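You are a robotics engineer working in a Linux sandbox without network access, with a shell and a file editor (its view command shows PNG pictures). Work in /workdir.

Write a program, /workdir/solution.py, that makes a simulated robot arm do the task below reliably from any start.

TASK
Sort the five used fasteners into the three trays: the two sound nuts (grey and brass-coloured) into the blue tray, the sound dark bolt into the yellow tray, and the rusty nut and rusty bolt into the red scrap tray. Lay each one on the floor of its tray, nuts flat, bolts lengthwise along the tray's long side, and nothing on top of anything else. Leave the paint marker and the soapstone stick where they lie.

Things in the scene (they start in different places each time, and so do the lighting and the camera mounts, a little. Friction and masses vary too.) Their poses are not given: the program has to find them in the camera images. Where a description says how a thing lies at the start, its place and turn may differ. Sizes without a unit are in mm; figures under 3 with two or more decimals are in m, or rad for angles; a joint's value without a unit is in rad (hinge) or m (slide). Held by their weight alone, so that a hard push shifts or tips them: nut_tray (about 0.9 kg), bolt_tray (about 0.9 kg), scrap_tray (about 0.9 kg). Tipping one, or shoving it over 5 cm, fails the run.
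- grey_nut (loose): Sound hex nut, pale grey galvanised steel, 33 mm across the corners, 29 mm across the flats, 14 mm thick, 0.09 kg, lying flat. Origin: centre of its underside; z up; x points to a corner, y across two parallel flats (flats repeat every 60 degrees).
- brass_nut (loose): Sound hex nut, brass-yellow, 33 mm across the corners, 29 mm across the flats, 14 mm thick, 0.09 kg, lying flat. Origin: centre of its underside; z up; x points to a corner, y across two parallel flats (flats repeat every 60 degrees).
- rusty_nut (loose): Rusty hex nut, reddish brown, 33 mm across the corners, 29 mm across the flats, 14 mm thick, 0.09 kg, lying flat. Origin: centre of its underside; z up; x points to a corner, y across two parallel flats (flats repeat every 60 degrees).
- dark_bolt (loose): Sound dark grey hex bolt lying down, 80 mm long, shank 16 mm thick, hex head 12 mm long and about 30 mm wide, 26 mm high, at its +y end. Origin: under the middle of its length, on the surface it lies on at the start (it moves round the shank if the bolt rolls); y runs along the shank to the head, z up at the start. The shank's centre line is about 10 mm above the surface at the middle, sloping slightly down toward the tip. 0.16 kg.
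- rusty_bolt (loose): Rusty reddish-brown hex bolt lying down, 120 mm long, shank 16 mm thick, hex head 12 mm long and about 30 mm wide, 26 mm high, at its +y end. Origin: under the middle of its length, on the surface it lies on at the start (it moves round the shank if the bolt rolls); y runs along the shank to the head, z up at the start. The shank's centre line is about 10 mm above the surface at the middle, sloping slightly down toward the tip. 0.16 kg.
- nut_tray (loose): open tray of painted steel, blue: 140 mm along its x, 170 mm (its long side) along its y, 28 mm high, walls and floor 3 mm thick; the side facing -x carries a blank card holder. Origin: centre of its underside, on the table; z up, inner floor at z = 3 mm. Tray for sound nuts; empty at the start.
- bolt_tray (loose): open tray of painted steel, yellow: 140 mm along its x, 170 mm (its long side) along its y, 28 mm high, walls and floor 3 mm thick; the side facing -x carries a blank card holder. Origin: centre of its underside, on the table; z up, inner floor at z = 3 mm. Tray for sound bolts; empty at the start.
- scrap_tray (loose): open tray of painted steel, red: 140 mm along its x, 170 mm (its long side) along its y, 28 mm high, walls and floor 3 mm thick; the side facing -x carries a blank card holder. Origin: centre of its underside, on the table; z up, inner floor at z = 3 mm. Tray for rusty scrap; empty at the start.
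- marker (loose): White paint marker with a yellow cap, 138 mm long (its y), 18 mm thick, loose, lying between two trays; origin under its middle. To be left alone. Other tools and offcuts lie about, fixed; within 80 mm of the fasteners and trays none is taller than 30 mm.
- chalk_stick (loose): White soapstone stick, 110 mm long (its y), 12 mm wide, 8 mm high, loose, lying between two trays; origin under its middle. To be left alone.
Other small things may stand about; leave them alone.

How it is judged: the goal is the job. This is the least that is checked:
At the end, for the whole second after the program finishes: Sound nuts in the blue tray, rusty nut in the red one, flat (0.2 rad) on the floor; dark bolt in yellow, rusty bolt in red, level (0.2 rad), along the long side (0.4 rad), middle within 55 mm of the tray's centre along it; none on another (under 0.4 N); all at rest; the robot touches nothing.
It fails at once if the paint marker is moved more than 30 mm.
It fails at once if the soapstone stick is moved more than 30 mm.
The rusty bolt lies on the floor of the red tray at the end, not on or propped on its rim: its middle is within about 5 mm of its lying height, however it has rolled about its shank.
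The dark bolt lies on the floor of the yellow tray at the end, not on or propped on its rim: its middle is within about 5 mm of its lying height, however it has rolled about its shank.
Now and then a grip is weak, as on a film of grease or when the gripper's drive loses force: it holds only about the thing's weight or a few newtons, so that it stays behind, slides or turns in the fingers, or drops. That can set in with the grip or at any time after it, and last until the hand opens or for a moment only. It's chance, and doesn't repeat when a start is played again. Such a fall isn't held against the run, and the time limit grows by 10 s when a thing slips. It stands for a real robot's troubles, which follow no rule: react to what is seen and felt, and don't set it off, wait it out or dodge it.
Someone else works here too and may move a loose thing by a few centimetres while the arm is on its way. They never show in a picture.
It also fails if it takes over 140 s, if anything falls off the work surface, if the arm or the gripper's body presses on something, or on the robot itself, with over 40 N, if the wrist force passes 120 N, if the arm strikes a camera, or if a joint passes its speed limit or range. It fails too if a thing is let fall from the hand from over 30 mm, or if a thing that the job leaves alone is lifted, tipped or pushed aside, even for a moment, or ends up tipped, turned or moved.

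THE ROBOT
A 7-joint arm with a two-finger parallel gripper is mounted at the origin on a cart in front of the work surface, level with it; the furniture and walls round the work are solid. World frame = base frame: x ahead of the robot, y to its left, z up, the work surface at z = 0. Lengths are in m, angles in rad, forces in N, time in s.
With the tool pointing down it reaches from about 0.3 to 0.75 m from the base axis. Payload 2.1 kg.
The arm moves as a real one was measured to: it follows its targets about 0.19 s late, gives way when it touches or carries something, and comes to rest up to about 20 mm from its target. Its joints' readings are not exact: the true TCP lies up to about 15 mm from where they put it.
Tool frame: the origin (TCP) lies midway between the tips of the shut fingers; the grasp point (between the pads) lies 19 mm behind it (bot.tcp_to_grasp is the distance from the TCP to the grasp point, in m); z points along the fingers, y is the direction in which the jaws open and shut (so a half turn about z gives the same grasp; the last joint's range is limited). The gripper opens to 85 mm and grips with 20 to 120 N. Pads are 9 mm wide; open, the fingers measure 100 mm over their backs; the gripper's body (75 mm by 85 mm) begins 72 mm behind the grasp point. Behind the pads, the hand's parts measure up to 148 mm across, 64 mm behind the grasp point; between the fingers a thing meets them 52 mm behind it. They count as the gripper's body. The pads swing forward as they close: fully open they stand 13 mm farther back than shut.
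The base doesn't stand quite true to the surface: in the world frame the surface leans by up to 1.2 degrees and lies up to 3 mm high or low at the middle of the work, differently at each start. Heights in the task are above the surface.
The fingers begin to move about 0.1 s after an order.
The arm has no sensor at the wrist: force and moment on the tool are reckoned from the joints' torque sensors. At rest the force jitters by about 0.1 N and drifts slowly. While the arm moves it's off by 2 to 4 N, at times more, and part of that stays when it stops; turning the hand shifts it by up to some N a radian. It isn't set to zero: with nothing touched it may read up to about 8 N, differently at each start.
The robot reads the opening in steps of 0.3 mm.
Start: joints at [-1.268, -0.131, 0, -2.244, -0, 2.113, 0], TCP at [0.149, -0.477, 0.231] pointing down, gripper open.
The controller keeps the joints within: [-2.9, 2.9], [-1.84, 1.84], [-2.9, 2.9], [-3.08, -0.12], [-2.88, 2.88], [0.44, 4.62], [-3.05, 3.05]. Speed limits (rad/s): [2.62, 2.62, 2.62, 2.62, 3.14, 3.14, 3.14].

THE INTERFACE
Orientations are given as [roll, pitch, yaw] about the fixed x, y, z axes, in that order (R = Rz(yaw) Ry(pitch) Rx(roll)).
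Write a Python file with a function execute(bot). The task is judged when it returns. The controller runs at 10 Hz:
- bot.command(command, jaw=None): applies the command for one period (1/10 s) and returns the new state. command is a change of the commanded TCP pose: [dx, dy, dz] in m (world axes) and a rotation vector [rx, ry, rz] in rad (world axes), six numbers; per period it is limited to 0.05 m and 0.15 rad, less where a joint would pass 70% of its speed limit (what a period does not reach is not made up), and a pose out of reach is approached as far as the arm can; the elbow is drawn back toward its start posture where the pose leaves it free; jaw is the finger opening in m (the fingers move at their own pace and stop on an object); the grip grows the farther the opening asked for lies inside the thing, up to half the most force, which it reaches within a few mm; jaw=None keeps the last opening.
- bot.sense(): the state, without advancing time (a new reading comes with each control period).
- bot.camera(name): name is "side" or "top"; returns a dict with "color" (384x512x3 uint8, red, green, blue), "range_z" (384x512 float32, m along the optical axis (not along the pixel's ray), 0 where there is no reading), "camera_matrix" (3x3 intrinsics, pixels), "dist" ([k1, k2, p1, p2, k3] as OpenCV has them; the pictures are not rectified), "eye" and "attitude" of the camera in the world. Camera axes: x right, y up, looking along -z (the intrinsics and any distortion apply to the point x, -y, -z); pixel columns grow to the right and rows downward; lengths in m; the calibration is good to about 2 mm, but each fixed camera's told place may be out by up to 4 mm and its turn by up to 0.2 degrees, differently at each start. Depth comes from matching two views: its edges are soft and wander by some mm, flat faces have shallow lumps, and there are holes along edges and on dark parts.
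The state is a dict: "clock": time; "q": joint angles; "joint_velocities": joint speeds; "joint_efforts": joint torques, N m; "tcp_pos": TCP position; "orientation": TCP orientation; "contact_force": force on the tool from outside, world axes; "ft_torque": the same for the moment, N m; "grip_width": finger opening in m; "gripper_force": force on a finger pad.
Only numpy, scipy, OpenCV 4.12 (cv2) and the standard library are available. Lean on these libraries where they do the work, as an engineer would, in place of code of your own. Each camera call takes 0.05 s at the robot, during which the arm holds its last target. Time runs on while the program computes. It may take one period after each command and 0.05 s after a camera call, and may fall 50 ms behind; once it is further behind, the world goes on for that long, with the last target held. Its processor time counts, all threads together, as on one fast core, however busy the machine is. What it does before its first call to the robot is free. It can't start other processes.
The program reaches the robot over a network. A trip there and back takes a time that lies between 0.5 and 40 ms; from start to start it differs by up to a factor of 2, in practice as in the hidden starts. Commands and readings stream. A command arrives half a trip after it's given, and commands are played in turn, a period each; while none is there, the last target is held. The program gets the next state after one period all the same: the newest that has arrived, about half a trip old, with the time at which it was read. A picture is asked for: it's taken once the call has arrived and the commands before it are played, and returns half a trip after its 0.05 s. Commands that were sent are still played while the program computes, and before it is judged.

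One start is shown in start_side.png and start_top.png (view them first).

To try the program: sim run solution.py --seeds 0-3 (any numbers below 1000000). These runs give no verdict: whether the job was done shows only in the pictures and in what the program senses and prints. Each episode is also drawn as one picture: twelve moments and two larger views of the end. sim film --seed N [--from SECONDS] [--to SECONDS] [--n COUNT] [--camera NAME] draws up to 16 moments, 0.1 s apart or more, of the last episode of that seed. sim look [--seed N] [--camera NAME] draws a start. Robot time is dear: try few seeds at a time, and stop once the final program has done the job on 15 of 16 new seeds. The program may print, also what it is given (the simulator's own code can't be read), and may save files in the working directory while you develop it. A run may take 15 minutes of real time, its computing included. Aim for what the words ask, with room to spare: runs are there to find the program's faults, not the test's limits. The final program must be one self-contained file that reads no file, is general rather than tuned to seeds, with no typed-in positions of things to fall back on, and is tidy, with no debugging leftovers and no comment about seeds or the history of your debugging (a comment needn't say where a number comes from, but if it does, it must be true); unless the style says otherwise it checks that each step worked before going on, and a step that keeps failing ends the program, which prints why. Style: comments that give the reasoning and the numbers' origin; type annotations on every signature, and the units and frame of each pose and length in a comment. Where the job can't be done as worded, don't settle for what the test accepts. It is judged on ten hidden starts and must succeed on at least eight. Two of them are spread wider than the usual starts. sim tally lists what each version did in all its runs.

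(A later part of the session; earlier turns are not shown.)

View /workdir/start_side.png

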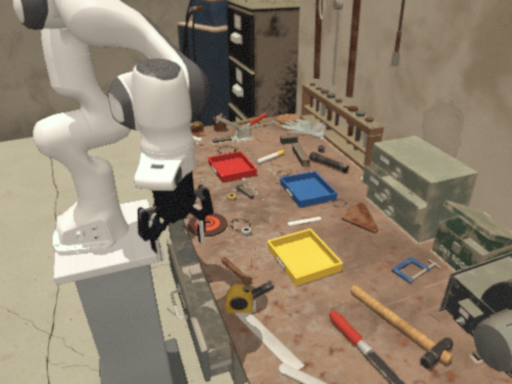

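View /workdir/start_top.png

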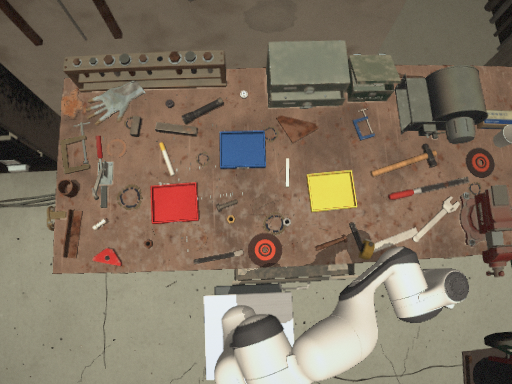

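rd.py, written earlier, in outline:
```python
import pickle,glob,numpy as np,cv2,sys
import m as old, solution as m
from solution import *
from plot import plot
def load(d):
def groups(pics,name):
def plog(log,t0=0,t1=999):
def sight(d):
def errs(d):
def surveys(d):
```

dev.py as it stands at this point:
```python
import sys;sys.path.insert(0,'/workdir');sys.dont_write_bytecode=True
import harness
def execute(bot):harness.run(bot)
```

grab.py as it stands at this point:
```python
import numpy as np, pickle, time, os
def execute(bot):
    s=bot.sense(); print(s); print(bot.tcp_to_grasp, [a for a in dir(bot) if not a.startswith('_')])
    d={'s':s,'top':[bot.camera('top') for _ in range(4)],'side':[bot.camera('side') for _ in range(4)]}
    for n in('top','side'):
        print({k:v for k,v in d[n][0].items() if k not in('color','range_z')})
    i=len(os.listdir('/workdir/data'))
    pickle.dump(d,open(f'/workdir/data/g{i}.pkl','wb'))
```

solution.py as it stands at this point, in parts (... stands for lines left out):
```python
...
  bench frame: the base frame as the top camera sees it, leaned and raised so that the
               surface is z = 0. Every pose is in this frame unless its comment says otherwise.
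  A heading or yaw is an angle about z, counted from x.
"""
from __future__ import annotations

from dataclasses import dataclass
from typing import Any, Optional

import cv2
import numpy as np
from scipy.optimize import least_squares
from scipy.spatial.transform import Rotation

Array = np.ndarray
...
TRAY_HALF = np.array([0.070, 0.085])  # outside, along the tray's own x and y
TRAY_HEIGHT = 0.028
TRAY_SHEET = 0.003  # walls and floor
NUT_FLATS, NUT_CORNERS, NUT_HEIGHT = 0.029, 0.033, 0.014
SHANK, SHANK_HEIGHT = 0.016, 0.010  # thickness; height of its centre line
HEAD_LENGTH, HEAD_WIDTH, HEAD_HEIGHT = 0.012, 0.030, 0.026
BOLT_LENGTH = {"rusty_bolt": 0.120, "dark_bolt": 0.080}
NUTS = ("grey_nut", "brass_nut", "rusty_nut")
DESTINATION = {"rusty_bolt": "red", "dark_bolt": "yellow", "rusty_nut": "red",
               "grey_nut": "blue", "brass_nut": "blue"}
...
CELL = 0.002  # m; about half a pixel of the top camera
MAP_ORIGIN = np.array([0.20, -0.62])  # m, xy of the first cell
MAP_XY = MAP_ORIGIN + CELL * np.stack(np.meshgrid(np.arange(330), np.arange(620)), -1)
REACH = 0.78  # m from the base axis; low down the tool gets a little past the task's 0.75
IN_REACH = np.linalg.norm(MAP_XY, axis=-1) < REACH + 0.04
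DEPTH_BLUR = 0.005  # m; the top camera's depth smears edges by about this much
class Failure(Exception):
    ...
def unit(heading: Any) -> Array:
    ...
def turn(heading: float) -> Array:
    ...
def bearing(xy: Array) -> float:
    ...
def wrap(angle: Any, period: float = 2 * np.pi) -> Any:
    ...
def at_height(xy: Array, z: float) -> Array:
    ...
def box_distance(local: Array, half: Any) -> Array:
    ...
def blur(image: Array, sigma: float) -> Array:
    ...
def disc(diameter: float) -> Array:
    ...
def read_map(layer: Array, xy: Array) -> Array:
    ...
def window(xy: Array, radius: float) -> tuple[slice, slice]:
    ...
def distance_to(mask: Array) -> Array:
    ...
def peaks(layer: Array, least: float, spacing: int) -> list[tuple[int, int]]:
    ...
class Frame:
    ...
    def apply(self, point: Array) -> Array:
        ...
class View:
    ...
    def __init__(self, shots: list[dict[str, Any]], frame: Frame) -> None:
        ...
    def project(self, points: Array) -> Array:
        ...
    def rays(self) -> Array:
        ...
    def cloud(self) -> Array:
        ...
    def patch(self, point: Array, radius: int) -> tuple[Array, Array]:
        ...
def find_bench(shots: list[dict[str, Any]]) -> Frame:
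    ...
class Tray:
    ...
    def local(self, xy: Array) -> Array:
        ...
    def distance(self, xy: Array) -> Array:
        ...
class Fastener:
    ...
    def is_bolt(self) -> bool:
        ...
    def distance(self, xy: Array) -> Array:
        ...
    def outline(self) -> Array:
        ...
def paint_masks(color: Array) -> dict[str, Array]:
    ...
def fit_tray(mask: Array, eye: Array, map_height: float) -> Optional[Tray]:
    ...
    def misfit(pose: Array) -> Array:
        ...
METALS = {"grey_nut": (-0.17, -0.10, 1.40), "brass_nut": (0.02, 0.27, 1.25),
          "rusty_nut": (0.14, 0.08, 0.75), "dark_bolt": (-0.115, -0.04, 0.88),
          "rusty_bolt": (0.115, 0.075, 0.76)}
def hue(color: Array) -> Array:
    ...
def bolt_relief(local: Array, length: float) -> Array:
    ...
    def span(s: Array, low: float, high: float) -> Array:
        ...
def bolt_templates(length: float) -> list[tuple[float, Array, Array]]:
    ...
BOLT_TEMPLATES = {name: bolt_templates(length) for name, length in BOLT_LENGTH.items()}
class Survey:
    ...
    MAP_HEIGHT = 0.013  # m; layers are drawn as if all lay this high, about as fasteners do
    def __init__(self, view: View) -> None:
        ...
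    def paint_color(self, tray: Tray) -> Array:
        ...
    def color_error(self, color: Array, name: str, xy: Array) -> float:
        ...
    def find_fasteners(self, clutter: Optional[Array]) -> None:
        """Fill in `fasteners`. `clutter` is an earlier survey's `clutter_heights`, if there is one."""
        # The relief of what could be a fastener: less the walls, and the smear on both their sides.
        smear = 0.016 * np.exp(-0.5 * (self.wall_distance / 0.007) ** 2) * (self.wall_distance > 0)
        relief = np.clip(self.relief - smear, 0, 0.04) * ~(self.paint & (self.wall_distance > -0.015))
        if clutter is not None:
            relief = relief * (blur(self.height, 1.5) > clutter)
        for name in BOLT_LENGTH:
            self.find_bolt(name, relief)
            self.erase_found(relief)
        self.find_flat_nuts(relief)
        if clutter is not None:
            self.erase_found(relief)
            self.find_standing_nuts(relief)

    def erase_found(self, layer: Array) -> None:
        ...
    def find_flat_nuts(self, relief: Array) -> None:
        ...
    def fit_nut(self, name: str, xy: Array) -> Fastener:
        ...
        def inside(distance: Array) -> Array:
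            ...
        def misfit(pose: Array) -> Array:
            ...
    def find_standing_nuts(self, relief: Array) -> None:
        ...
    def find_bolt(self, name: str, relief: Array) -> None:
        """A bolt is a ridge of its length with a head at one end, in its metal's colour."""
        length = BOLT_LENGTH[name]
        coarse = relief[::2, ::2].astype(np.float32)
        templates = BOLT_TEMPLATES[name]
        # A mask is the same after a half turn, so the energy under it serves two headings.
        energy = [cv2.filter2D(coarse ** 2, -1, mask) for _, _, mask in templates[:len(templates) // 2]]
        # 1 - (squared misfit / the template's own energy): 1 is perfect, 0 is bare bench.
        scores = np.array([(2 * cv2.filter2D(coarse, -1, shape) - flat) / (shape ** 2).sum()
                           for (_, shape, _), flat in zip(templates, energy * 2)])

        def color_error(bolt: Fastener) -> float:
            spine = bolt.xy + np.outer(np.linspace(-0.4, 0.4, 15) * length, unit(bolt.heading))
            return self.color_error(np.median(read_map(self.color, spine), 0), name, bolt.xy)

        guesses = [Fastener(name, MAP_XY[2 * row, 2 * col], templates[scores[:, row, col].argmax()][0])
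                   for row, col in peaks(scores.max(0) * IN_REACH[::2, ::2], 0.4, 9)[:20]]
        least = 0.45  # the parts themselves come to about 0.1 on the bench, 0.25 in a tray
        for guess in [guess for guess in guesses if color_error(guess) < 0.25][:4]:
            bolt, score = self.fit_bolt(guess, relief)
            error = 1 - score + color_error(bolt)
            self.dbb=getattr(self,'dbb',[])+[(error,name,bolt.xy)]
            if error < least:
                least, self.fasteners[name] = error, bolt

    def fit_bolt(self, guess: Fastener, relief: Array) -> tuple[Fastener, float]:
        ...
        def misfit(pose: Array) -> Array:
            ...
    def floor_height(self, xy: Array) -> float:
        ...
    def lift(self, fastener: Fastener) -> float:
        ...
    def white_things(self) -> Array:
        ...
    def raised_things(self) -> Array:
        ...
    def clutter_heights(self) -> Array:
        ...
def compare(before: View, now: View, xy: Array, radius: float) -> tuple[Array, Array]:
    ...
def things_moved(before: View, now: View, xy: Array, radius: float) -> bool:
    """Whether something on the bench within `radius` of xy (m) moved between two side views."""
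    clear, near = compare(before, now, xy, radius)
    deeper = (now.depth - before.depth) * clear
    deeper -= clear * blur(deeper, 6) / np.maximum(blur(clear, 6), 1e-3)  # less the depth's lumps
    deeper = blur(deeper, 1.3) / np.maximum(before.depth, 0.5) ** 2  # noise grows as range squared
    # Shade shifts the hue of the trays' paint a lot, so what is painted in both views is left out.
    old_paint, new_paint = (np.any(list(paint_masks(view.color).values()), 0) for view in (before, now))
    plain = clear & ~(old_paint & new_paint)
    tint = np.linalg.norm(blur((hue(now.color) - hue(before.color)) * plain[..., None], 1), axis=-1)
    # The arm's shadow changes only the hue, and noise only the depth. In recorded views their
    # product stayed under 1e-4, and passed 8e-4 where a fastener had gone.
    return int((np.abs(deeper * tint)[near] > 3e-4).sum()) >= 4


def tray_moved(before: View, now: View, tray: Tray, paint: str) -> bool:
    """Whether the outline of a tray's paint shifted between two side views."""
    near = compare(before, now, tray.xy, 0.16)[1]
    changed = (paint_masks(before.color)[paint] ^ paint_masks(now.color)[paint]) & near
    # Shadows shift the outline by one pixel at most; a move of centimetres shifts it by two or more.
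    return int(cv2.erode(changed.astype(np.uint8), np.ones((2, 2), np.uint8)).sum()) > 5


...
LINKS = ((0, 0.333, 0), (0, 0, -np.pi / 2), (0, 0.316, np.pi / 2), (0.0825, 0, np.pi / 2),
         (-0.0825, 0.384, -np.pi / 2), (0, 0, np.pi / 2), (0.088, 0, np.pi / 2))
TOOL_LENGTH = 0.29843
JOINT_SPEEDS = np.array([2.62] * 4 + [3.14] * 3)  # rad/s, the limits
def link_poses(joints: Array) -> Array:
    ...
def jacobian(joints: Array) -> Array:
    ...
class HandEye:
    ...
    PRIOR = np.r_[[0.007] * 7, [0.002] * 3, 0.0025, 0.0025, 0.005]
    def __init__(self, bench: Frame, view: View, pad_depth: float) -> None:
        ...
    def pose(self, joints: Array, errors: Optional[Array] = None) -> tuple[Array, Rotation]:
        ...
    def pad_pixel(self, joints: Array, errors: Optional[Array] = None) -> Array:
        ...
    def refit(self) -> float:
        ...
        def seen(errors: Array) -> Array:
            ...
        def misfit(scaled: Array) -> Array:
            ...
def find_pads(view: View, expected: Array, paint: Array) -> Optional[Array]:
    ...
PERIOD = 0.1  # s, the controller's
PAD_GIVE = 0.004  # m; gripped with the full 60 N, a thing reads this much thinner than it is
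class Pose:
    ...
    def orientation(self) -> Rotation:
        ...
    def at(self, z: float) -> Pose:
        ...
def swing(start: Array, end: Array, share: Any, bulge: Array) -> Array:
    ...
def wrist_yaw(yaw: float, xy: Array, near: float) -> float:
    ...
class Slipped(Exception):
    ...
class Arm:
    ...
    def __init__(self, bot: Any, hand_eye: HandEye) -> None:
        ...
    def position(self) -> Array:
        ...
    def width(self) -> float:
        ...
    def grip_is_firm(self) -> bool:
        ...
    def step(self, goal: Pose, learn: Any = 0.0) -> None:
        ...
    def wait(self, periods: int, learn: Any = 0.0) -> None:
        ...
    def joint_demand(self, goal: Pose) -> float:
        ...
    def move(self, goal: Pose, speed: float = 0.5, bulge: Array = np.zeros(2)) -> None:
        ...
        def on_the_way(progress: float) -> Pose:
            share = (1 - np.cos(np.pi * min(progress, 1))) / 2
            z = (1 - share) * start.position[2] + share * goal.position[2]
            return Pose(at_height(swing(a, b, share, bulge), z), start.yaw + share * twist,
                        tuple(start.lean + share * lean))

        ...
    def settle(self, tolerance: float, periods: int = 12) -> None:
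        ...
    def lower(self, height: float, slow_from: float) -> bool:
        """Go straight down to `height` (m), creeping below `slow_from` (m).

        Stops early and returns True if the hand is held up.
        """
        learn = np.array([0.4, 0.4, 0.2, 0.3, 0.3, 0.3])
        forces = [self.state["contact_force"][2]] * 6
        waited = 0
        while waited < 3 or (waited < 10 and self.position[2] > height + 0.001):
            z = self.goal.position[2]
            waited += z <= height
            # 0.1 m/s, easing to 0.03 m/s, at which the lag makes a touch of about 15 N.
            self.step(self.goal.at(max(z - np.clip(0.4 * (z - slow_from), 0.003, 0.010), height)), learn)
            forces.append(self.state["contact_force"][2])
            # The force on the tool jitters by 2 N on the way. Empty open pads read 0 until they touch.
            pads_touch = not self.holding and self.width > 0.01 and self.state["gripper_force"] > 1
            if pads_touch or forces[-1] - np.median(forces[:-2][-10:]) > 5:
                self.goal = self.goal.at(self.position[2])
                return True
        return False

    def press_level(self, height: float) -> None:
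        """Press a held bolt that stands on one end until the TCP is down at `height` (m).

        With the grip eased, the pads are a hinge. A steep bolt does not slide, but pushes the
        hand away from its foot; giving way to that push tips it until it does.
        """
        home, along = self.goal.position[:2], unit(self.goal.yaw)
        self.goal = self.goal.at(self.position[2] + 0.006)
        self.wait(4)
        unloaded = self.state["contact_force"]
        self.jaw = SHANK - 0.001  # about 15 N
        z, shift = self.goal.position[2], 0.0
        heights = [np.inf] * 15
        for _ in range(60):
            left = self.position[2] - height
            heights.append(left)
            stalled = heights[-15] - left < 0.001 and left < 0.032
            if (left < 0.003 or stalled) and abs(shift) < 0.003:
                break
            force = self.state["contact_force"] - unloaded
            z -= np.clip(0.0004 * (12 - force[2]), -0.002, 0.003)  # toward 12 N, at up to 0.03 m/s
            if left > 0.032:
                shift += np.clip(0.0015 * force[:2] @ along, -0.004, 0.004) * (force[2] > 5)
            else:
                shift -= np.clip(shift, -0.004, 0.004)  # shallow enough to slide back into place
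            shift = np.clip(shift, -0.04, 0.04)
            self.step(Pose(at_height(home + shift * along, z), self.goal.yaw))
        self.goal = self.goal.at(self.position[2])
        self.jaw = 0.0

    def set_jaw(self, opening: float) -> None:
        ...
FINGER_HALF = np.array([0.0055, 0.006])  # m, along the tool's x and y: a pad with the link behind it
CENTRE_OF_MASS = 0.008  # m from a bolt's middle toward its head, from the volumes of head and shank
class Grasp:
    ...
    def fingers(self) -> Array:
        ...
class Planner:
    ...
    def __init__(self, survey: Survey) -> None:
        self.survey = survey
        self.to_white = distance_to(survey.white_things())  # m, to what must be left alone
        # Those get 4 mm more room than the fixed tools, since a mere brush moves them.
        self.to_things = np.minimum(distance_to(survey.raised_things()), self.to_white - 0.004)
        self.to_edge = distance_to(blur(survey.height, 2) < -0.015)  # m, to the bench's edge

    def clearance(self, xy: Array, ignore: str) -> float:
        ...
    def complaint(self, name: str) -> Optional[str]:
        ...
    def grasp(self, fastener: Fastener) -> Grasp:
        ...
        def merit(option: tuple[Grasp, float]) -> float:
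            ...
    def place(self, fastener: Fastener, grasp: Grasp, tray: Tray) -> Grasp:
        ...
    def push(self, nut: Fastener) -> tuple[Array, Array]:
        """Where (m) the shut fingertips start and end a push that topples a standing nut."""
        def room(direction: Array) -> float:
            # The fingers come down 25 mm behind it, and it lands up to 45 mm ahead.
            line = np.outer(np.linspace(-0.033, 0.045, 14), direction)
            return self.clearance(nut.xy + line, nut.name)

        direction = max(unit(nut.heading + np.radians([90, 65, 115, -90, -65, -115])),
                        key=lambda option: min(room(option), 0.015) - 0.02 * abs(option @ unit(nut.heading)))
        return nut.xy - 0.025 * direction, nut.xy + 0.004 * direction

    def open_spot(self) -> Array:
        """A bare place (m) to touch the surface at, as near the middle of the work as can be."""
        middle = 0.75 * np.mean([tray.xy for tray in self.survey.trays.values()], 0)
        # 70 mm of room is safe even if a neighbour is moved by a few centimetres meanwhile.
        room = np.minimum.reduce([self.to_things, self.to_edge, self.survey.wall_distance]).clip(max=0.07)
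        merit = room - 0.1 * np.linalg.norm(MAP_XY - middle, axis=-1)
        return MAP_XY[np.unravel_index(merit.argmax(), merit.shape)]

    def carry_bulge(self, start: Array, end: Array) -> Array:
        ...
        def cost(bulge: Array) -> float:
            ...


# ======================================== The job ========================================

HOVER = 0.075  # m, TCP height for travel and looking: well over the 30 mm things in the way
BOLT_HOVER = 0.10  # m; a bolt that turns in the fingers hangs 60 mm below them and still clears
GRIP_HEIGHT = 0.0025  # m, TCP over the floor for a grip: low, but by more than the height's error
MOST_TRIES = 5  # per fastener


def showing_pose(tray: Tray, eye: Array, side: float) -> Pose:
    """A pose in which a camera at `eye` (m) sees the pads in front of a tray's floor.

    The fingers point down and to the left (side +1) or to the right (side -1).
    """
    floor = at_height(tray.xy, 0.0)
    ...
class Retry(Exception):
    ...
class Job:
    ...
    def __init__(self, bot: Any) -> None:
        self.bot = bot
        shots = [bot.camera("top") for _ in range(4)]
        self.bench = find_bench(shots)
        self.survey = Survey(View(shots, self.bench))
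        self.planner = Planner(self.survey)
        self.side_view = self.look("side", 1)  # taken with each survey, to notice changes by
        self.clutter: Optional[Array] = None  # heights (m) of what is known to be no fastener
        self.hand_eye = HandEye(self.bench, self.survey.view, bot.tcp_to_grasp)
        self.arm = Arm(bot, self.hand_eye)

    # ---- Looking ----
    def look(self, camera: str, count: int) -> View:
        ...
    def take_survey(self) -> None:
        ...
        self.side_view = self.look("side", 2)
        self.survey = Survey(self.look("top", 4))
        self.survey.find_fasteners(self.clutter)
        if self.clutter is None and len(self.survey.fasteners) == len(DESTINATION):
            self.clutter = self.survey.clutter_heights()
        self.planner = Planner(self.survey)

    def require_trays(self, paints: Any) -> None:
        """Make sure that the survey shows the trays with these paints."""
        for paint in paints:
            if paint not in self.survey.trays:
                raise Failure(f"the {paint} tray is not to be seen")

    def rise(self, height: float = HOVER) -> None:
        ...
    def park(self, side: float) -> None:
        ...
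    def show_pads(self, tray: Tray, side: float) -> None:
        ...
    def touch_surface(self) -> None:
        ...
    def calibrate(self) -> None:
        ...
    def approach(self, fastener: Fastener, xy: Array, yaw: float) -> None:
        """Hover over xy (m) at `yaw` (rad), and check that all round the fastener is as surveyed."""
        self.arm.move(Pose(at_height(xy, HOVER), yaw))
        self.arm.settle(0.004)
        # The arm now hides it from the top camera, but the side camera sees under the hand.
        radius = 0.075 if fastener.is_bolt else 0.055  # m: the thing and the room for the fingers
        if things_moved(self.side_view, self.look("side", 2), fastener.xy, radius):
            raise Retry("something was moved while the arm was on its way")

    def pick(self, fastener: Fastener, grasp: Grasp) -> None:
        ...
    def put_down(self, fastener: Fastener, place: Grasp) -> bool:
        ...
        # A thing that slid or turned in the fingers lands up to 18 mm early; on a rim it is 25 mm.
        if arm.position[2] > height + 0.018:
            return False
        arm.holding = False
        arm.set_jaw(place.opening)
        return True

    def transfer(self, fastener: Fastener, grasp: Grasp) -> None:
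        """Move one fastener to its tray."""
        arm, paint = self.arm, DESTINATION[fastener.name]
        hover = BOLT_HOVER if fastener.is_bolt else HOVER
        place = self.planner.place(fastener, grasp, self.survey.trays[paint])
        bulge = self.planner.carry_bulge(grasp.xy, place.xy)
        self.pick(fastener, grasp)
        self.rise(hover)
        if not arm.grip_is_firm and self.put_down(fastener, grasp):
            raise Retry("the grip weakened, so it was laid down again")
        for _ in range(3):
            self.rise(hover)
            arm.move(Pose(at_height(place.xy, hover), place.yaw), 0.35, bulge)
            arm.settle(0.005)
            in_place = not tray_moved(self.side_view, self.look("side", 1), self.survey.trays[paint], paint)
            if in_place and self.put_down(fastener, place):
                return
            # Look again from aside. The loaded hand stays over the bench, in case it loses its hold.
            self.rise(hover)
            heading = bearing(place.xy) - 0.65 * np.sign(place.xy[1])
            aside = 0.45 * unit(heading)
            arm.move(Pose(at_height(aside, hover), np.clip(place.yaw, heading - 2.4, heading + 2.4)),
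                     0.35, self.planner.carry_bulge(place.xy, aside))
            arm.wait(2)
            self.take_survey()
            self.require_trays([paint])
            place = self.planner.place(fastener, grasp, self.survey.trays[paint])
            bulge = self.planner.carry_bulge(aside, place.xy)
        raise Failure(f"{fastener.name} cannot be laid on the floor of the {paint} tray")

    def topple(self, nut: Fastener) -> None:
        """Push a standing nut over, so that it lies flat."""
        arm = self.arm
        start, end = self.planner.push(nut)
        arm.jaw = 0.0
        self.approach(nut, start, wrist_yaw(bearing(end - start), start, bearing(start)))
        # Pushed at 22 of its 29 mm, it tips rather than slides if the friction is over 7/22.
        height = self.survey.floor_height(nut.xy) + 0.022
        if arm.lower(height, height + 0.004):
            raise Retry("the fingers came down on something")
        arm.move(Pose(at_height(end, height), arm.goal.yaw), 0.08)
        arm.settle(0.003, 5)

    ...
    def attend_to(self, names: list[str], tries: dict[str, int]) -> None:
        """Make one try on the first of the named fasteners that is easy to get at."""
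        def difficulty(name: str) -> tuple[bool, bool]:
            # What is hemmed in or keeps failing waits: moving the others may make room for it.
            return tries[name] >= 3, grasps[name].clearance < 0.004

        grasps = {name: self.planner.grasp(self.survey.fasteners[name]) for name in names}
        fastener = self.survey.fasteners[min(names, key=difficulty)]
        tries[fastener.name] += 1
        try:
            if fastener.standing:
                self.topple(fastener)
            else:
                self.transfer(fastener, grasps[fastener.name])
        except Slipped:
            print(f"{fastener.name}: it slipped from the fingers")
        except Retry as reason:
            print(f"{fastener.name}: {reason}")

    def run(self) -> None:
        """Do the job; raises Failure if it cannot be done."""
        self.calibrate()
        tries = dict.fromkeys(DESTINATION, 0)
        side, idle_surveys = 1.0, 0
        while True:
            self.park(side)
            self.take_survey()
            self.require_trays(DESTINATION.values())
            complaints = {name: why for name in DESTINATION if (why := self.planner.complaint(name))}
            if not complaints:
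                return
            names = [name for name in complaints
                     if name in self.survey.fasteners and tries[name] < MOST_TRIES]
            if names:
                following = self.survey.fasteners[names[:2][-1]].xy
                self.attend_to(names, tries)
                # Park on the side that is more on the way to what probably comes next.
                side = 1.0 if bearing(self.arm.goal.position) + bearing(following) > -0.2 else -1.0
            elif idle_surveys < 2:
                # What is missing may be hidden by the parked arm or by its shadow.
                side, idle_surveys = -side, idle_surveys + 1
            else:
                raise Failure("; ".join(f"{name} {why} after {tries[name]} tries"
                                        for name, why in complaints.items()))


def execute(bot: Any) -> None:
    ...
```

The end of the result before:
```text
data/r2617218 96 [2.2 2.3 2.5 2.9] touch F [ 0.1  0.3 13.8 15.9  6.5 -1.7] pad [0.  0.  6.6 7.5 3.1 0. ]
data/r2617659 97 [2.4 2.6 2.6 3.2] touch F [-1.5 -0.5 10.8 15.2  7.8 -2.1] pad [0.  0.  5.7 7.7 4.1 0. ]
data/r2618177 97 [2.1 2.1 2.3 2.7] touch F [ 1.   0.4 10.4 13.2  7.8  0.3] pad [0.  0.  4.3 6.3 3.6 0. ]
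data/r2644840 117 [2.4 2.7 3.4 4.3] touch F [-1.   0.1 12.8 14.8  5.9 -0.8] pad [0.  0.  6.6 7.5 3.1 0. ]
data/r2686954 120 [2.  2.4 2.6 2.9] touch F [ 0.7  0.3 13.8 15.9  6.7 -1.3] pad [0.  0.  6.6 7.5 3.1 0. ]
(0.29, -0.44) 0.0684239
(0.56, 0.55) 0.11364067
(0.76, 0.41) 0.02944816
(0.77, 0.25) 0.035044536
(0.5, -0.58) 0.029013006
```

```bash
cd /workdir; python3 - <<'E'
s=open('solution.py').read()
def rep(a,b):
    global s
    assert s.count(a)==1,(s.count(a),a);s=s.replace(a,b)
def between(a,b,new):
    global s
    i=s.index(a);j=s.index(b,i);s=s[:i]+new+s[j:]
s='\n'.join(l for l in s.split('\n') if 'self.db' not in l)
rep("from typing import Any, Optional","from typing import Any, Iterable, Optional")
rep("paints: Any)","paints: Iterable[str])")
rep("about 0.1 on the bench, 0.25 in a tray","under 0.2, more if propped on a rim")
rep("come to under","come to under")
rep('''        if clutter is not None:
            relief = relief * (blur(self.height, 1.5) > clutter)
''','''        relief *= (self.height > -0.008) & (self.height < 0.07)  # not off the bench, and not the arm
        if clutter is not None:
            relief *= blur(self.height, 1.5) > clutter
''')
between("def tray_moved(","    changed = (paint",'''def tray_moved(before: View, now: View, tray: Tray, paint: str, taken: Fastener) -> bool:
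    """Whether the outline of a tray's paint shifted between two side views, but for what was taken."""
    near = compare(before, now, tray.xy, 0.16)[1]
    near[near] = taken.distance(before.cloud()[near][:, :2]) > 0.04  # m: its smear and what it hid
''')
rep('''            z = (1 - share) * start.position[2] + share * goal.position[2]
''','''            # A long swing climbs early and comes down late, to stay high over the taller tools.
            climb = goal.position[2] - start.position[2]
            z = start.position[2] + share * climb + share * (1 - share) * abs(climb) * (length > 0.15)
''')
between("            # The force on the tool jitters by 2 N","                self.goal = self.goal.at(self.position[2])\n                return True",'''            # The force on the tool strays by up to 4 N on the way. Empty pads read 0 until they touch.
            push = forces[-1] - np.median(forces[:-2][-10:])
            if (push > 6) if self.holding else (push > 10 or self.state["gripper_force"] > 1):
''')
rep('''        self.to_edge = distance_to(blur(survey.height, 2) < -0.015)  # m, to the bench's edge
''','''        height = blur(survey.height, 2)
        self.to_hazard = distance_to((height < -0.015) | (height > 0.05))  # m, to an edge or a tall tool
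''')
s=s.replace("self.to_edge","self.to_hazard")
rep('''it lands up to 45 mm ahead.
            line = np.outer(np.linspace(-0.033, 0.045, 14), direction)''','''it lands up to 50 mm ahead.
            line = np.outer(np.linspace(-0.033, 0.050, 14), direction)''')
rep("        return nut.xy - 0.025 * direction, nut.xy + 0.004 * direction","        # Its top has to go 13 mm to pass the balance; the rest allows for some sliding.\n        return nut.xy - 0.025 * direction, nut.xy + 0.014 * direction")
rep('''        self.side_view = self.look("side", 1)  # taken with each survey, to notice changes by
''','''        self.side_view: View  # taken with each survey, to notice changes by
        self.alarm: Optional[Array] = None  # m, where the side camera last told of a moved thing
''')
rep('''        self.arm = Arm(bot, self.hand_eye)
''','''        self.arm = Arm(bot, self.hand_eye)
        self.deadline = TIME_LIMIT  # s
''')
rep("MOST_TRIES = 5  # per fastener\n","MOST_TRIES = 5  # per fastener\nTIME_LIMIT, TIME_PER_SLIP = 140.0, 10.0  # s, from the task\n")
rep('''        # The arm now hides it from the top camera, but the side camera sees under the hand.
''','''        if self.alarm is not None and np.linalg.norm(fastener.xy - self.alarm) < 0.004:
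            return  # a survey has since shown it where it was, so the side camera misleads here
        # The arm now hides it from the top camera, but the side camera sees under the hand.
''')
rep('''            raise Retry("something was moved while''','''            self.alarm = fastener.xy
            raise Retry("something was moved while''')
between("    def transfer(","    def topple(",'''    def carry(self, xy: Array, yaw: float, height: float, planner: Planner) -> None:
        """Take what is held to xy (m) and `yaw` (rad) at `height` (m), by the planner's safest way."""
        self.rise(height)
        bulge = planner.carry_bulge(self.arm.goal.position[:2], xy)
        self.arm.move(Pose(at_height(xy, height), yaw), 0.35, bulge)
        self.arm.settle(0.005)

    def transfer(self, fastener: Fastener, grasp: Grasp) -> None:
        """Move one fastener to its tray."""
        paint = DESTINATION[fastener.name]
        tray = self.survey.trays[paint]
        hover = BOLT_HOVER if fastener.is_bolt else HOVER
        ways = self.planner  # from the parked survey, in which the arm hid nothing
        place = self.planner.place(fastener, grasp, tray)
        self.pick(fastener, grasp)
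        self.rise(hover)
        if not self.arm.grip_is_firm and self.put_down(fastener, grasp):
            raise Retry("the grip weakened, so it was laid down again")
        watch_tray = True
        for _ in range(3):
            self.carry(place.xy, place.yaw, hover, ways)
            moved = watch_tray and tray_moved(self.side_view, self.look("side", 1), tray, paint, fastener)
            if not moved and self.put_down(fastener, place):
                return
            # Look again from aside. The loaded hand stays over the bench, in case it loses its hold.
            heading = bearing(place.xy) - np.copysign(0.65, place.xy[1])
            self.carry(0.45 * unit(heading), np.clip(place.yaw, heading - 2.4, heading + 2.4), hover, ways)
            self.take_survey()
            self.require_trays([paint])
            # If the tray stands where it did, the side camera has nothing more to tell.
            watch_tray = np.linalg.norm(self.survey.trays[paint].xy - tray.xy) > 0.005
            tray = self.survey.trays[paint]
            place = self.planner.place(fastener, grasp, tray)
        raise Failure(f"{fastener.name} cannot be laid on the floor of the {paint} tray")

''')
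rep('''            print(f"{fastener.name}: it slipped from the fingers")''','''            self.deadline += TIME_PER_SLIP
            print(f"{fastener.name}: it slipped from the fingers")''')
rep('''                # Park on the side that is more''','''                # Parking, surveying and coming to rest take up to 7 s.
                if self.arm.state["clock"] > self.deadline - 7:
                    self.rise()
                    raise Failure("time is up, and the last move could not be checked")
                # Park on the side that is more''')
open('solution.py','w').write(s)
E
python3 -c "
import solution,time,pickle
from rd import *
t,S=next(surveys('data/r2618177'));P=Planner(S)
t=time.process_time();P.carry_bulge(np.array([.4,.3]),np.array([.6,-.3]));print(time.process_time()-t)
t=time.process_time();g=[P.grasp(f) for f in S.fasteners.values()];print(time.process_time()-t)
"; awk 'length>110{print FNR": "length}' solution.py; sim run dev.py --seeds 7-10
```

```text
0.018035252999999862
0.061536020000000136
944: 119
960: 121
967: 112
997: 116
seed 7: ran (107.52 s, 2.9 s of it while the program computed)
  peaks (forces smoothed over 0.04 s; joint_speed as a share of its limit): {'wrist_N': 17.0, 'joint_speed': 0.55}
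  printed:
     10.8 cal 3 0.58 [ 4.3  4.   9.   3.4 15.9  6.  -0.  -1.1  0.5  0.5 -0.6 -1.1  1.5]
     12.9 rusty_bolt [0.288 0.326] open 44 clear 111 | w 11.9 err [0.7 1.1 2.6]  27.0 {'rusty_bolt': 'is not to be seen', 'rusty_nut': 'is not to be seen', 'brass_nut': 'is not to be seen'}
    | laid True clear 22 [ 3.3 -1.4  1.1]
     35.6 dark_bolt [ 0.411 -0.158] open 44 clear 8 | w 11.9 err [ 0.9 -1.1  3.1] | laid True clear 40 [ 1.  -1.5  2.4]
     49.1 rusty_nut [0.417 0.158] open 53 clear 37 | w 25.0 err [1.5 0.8 3.1]  61.7 {'rusty_nut': 'is not to be seen', 'brass_nut': 'is not to be seen'}
    | laid True clear 14 [ 2.2 -0.8  4.3]
     70.3 grey_nut [ 0.442 -0.21 ] open 53 clear 63 | w 25.0 err [ 1.1 -1.4  3.8] grey_nut: it slipped from the fingers
     78.2 grey_nut [ 0.446 -0.214] open 53 clear 59 | w 25.0 err [-0.3 -1.   3.3] | laid True clear 32 [1.  0.8 2. ]
     91.9 brass_nut [0.459 0.109] open 53 clear 49 | w 25.0 err [1.5 0.8 3.4] | laid True clear 32 [1.3 0.5 2. ]
    DONE
    /workdir/data/r2736608
seed 8: ran (90.47 s, 1.97 s of it while the program computed)
  peaks (forces smoothed over 0.04 s; joint_speed as a share of its limit): {'wrist_N': 15.73, 'joint_speed': 0.56}; upsets: ['grey_nut was moved 16 mm at 1.6 s']
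  printed:
     10.0 cal 3 0.47 [ 3.4  4.3  8.3  4.1 12.4  7.5  0.  -1.   1.4  0.4 -1.4 -0.8 -5. ]
     12.2 rusty_bolt [0.544 0.038] open 44 clear 28 rusty_bolt: something was moved while the arm was on its way
     18.5 rusty_bolt [0.543 0.039] open 44 clear 28 | w 11.9 err [1.1 1.9 3.1] | laid True clear 22 [ 1.1 -1.2  2.3]
     32.7 dark_bolt [0.375 0.231] open 44 clear 56 | w 11.9 err [1.1 0.4 3.3] | laid True clear 40 [1.5 0.8 3.1]
     44.3 rusty_nut [ 0.445 -0.165] open 53 clear 30 | w 25.0 err [2.1 1.1 3.4] | laid True clear 15 [ 0.9 -0.9  3.9]
     57.5 grey_nut [ 0.334 -0.289] open 53 clear 69 | w 25.3 err [ 1.8 -0.5  3.8] | laid True clear 32 [ 0.6 -2.4  2.8]
     70.7 brass_nut [0.426 0.409] open 53 clear 42 | w 25.0 err [0.6 0.9 3.4] | laid True clear 32 [ 1.8 -1.7  4.7]
    DONE
    /workdir/data/r2736072
seed 9: ran (107.78 s, 2.21 s of it while the program computed)
  peaks (forces smoothed over 0.04 s; joint_speed as a share of its limit): {'wrist_N': 15.79, 'joint_speed': 0.57}; upsets: ['grey_nut was moved 22 mm at 5.8 s']
  printed:
     11.2 cal 3 0.41 [ 3.3 -0.3  9.9  2.4 12.4  6.  -0.  -0.8 -0.7  0.4  0.5 -0.9  0.1]
     13.2 rusty_bolt [0.317 0.35 ] open 44 clear 35 | w 11.9 err [0.5 1.3 3.3] | laid True clear 22 [1.2 1.1 3.2]
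     25.3 dark_bolt [ 0.431 -0.247] open 44 clear 89 | w 11.9 err [1.9 0.2 3.1] | laid True clear 40 [ 1.  -2.1  3.6]
     41.5 rusty_nut [ 0.486 -0.099] open 53 clear 41 | w 25.3 err [1.3 1.3 3.5] | laid True clear 14 [2.2 0.2 3.7]
     55.0 grey_nut [0.422 0.017] open 53 clear 58 | w 25.0 err [1.8 0.5 2.5] | laid True clear 32 [ 0.4 -0.5  3. ]
     69.8 brass_nut [0.466 0.111] open 53 clear 49 | w 25.0 err [1.6 0.4 3.3] | laid True clear 49 [ 3.8  0.9 -4.9]
    brass_nut: the grip weakened, so it was laid down again
     82.2 brass_nut [0.471 0.112] open 53 clear 48 | w 25.0 err [1.8 1.1 3.5] brass_nut: it slipped from the fingers
     90.3 brass_nut [0.481 0.115] open 53 clear 48 | w 25.0 err [0.8 1.2 3.5] | laid True clear 32 [ 1.  -0.8  5.2]
    DONE
    /workdir/data/r2741395
seed 10: ran (89.09 s, 1.72 s of it while the program computed)
  peaks (forces smoothed over 0.04 s; joint_speed as a share of its limit): {'wrist_N': 17.1, 'joint_speed': 0.55}
  printed:
     11.2 cal 3 0.49 [ 1.4  1.3 10.9  2.3  9.3 10.4  0.  -0.1  0.7  0.1 -0.7 -0.1 -8. ]
     13.3 rusty_bolt [0.53  0.131] open 44 clear 32 | w 11.9 err [0.7 2.1 3. ] | laid True clear 22 [2.9 0.  2.5]
     27.7 dark_bolt [0.49  0.026] open 44 clear 77 | w 11.9 err [1.2 1.1 3.6] | laid True clear 40 [1.6 0.3 2. ]
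     41.6 rusty_nut [ 0.361 -0.249] open 53 clear 100 | w 25.3 err [ 2.8 -0.1  2.3] | laid True clear 14 [ 1.6 -0.   1.4]
     57.5 grey_nut [0.348 0.343] open 53 clear 91 | w 25.3 err [0.7 1.4 3.6] | laid True clear 32 [ 0.6 -0.5  3.6]
     72.8 brass_nut [ 0.529 -0.072] open 53 clear 41 | w 25.3 err [ 1.9 -0.4  3.4] | laid True clear 32 [2.5 0.1 2.1]
    DONE
    /workdir/data/r2725567
seed 7 drawn, picture: /workdir/pics/film_32_7.png
seed 8 drawn, picture: /workdir/pics/film_32_8.png
seed 9 drawn, picture: /workdir/pics/film_32_9.png
seed 10 drawn, picture: /workdir/pics/film_32_10.png
4 run
```

```bash
cd /workdir; cat > fa.py <<'E'
from rd import *
o=[]
def show(b,n,xy,m):
    u,v=b.project(np.r_[xy,0.01]).astype(int);sl=np.s_[v-30:v+30,u-45:u+45]
    o.append(cv2.resize(np.vstack([b.color[sl][...,::-1].astype('u1'),n.color[sl][...,::-1].astype('u1'),np.dstack([m[sl]]*3).astype('u1')]),None,fx=6,fy=6,interpolation=0))
log,ev,si,to,pics=load('data/r2736608');T=groups(pics,'top');F=find_bench(T[0]);S=groups(pics,'side');ks=list(S);sv=[k for k in ks if k in T];trays=ev[0][2]
for j in(0,3):
    mid=[k for k in ks if sv[j]<k<sv[j+1]];b=View(S[sv[j]],F);n=View(S[mid[1]],F);near=compare(b,n,trays['red'].xy,.16)[1]
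    show(b,n,trays['red'].xy,((paint_masks(b.color)['red']^paint_masks(n.color)['red'])&near)*200+near*50)
log,ev,si,to,pics=load('data/r2736072');T=groups(pics,'top');F=find_bench(T[0]);S=groups(pics,'side');ks=list(S);b=View(S[ks[0]],F);n=View(S[ks[1]],F);xy=np.array([.544,.038])
clear,near=compare(b,n,xy,.075);d=(n.depth-b.depth)*clear;d-=clear*blur(d,6)/np.maximum(blur(clear,6),1e-3);d=blur(d,1.3)/np.maximum(b.depth,.5)**2
op,np_=(np.any(list(paint_masks(v.color).values()),0) for v in(b,n));t=np.linalg.norm(blur((hue(n.color)-hue(b.color))*(clear&~(op&np_))[...,None],1),axis=-1)
print(np.sort(abs(d*t)[near])[-8:]*1e4);show(b,n,xy,np.clip(abs(d*t)/3e-4*200+50,0,255)*near)
cv2.imwrite('pics/t.png',np.hstack(o));plog(load('data/r2741395')[0],72,89)
E
python3 fa.py
```

View /workdir/pics/t.png

View /workdir/pics/p.png

```text
[2.507 2.569 2.625 2.762 3.108 3.335 3.499 4.123]
```

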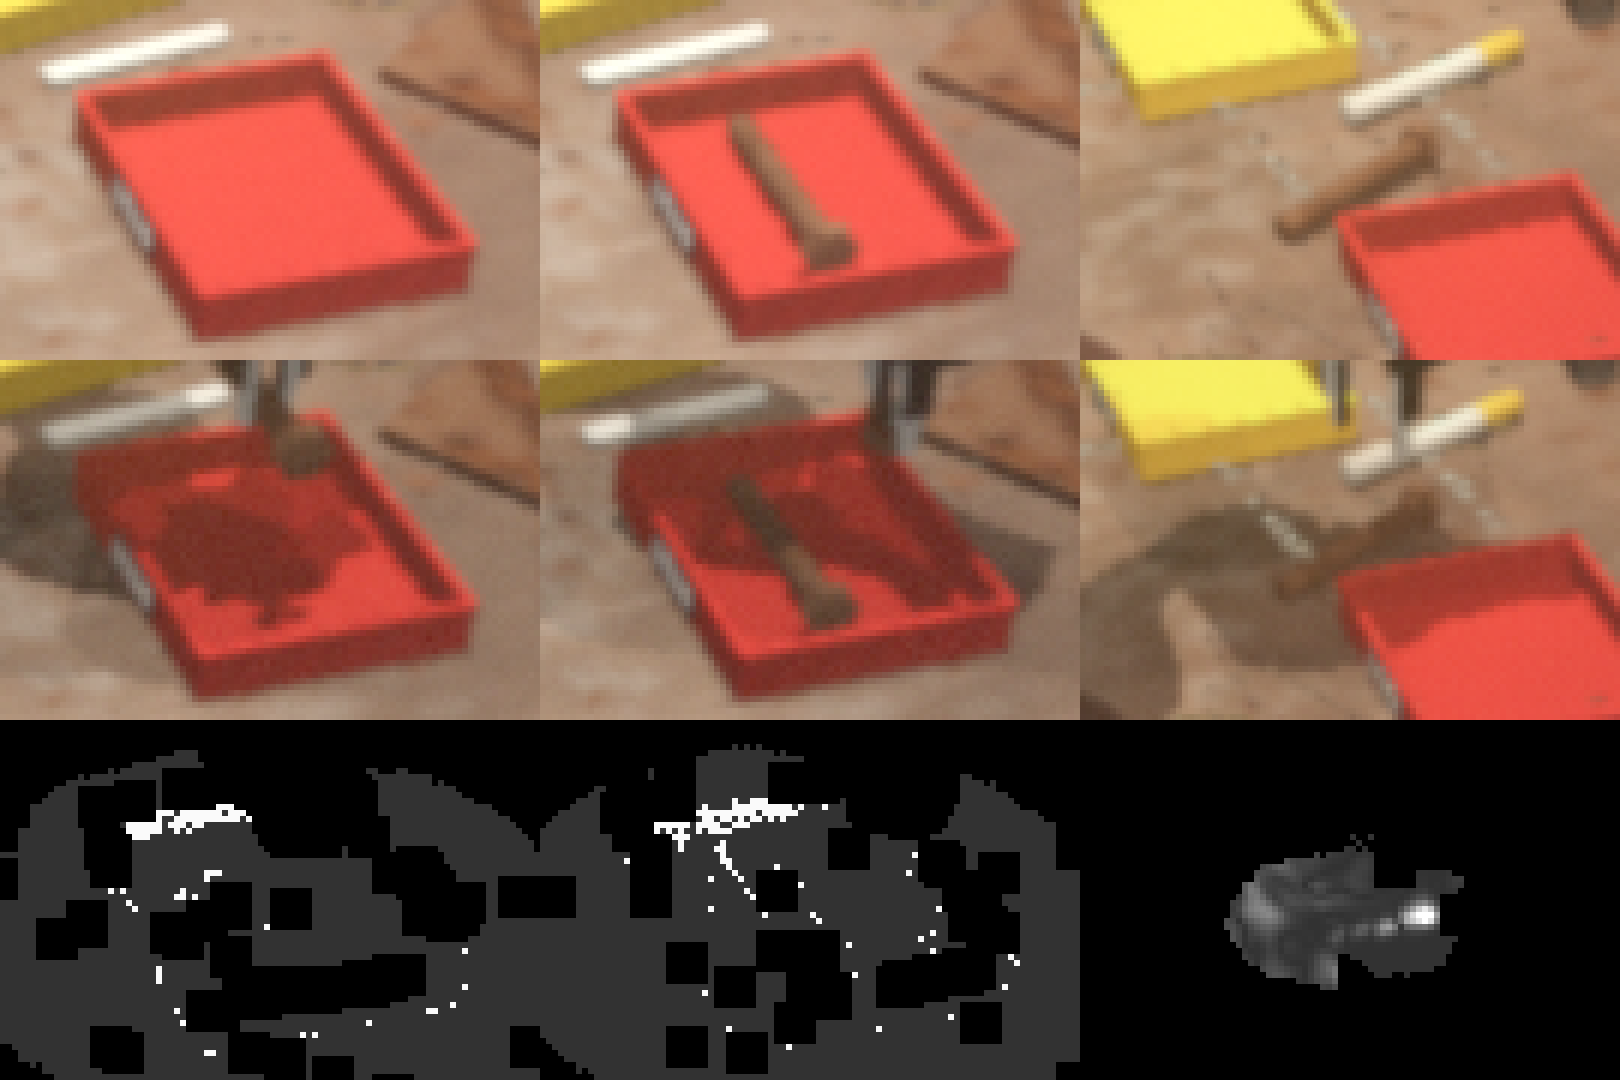

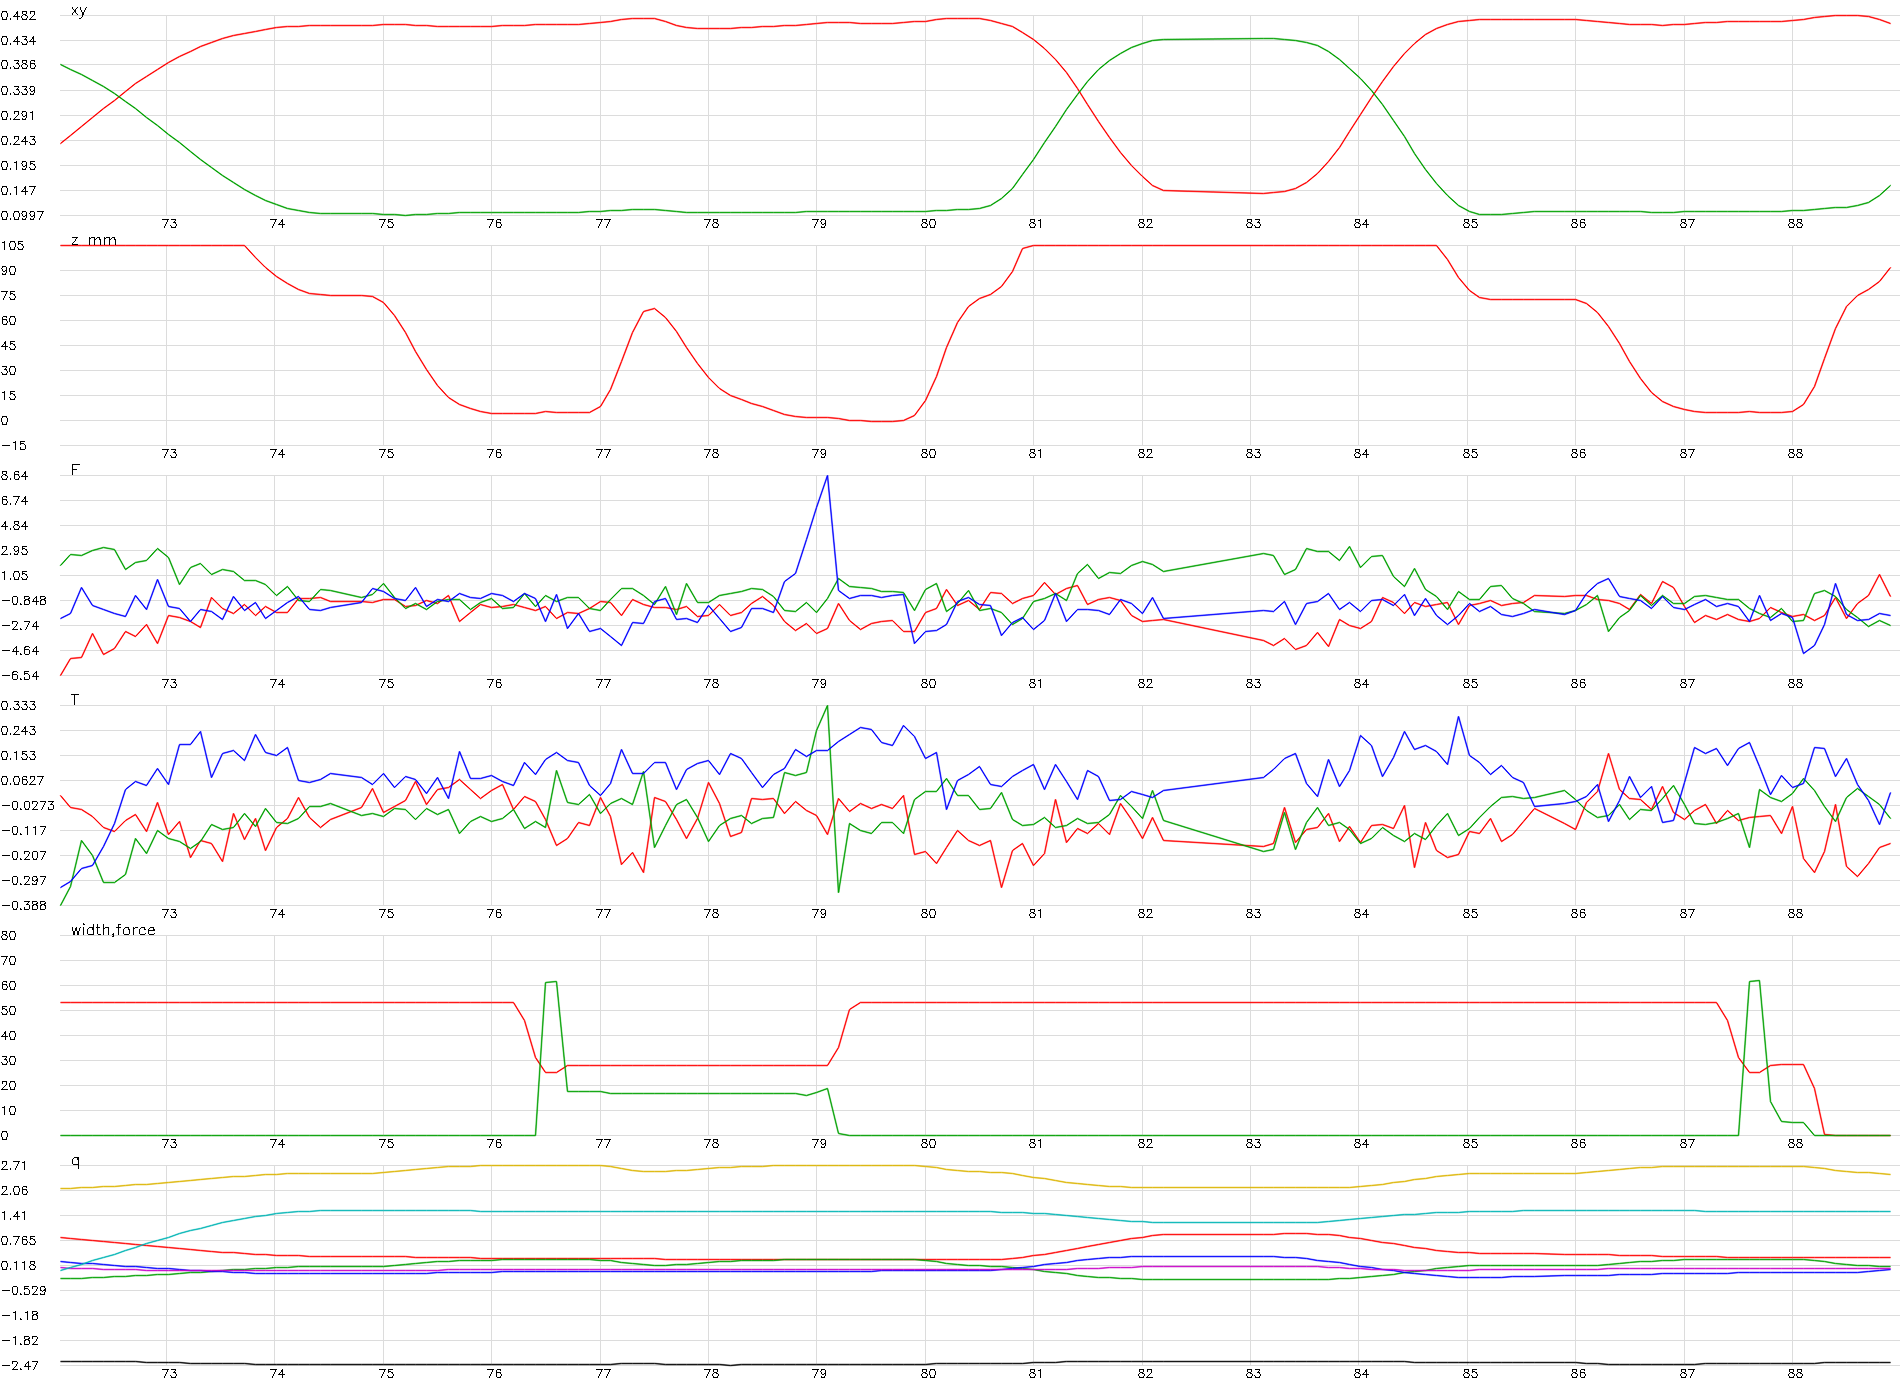

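```bash
cd /workdir; python3 - <<'E'
s=open('solution.py').read()
def rep(a,b):
    global s
    assert s.count(a)==1,(s.count(a),a);s=s.replace(a,b)
rep("    plain = clear & ~(old_paint & new_paint)\n","    plain = clear & (cv2.dilate((old_paint & new_paint).astype(np.uint8), np.ones((3, 3), np.uint8)) == 0)\n")
rep("paint_masks(now.color)[paint]) & near\n","paint_masks(now.color)[paint]) & near\n    changed &= np.linalg.norm(hue(now.color) - hue(before.color), axis=-1) > 0.3  # more than shade does\n")
rep('self.look("side", 1), tray','self.look("side", 2), tray')
open('solution.py','w').write(s)
E
cat > al.py <<'E'
from rd import *
R={'red':[],'blue':[],'yellow':[],'bench':[]};A={k:[] for k in('pick','gone','tray','shift')}
def add(S):
    rat=lambda c:np.stack([c[...,0]/c[...,1],c[...,1]/c[...,2],c[...,2]/c[...,0]],-1)
    for n,t in S.trays.items():
        c=S.color[t.distance(MAP_XY)<-.008]+1;k={'red':0,'yellow':1,'blue':2}[n];R[n].append(np.percentile(rat(c)[:,k],[2,50]))
    c=S.color[(S.wall_distance>.01)&(abs(S.height)<.004)&IN_REACH]+1;R['bench'].append(np.percentile(rat(c),99,axis=0))
for i in range(12):
    d=pickle.load(open(f'data/g{i}.pkl','rb'));add(Survey(View(d['top'],find_bench(d['top']))))
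for k,v in R.items():print(k,np.min(v,0).round(2),np.max(v,0).round(2))
for d in sorted(glob.glob('data/r*')):
    if d in('data/r2686954','data/r2644840'):continue
    log,ev,si,to,pics=load(d);T=groups(pics,'top');F=find_bench(T[0]);S=groups(pics,'side');ks=[k for k in S if k];sv=[k for k in ks if k in T]
    svs=[i for i,e in enumerate(ev) if e[0]=='survey']
    for j,i in enumerate(svs[:-1]):
        if ev[i+1][0]!='plan':continue
        f=ev[i+1][1];mid=[k for k in ks if sv[j]<k<sv[j+1]];b=View(S[sv[j]],F);rad=.075 if f.is_bolt else .055;pt=DESTINATION[f.name]
        if mid:A['pick'].append(things_moved(b,View(S[mid[0]],F),f.xy,rad))
        if len(mid)>1:
            n=View(S[mid[1]],F);A['tray'].append(tray_moved(b,n,ev[i][2][pt],pt,f));A['gone'].append(things_moved(b,n,f.xy,rad))
            b.color=np.roll(b.color,3,0);A['shift'].append(tray_moved(b,n,ev[i][2][pt],pt,f))
for k,v in A.items():print(k,sum(v),len(v))
E
OMP_NUM_THREADS=1 python3 al.py
```

```text
red [2.75 3.07] [3.3 3.4]
blue [1.9  2.19] [2.45 2.52]
yellow [2.17 2.19] [2.42 2.46]
bench [1.33 1.25 0.8 ] [1.41 1.32 0.89]
pick 1 69
gone 54 54
tray 0 54
shift 54 54
```

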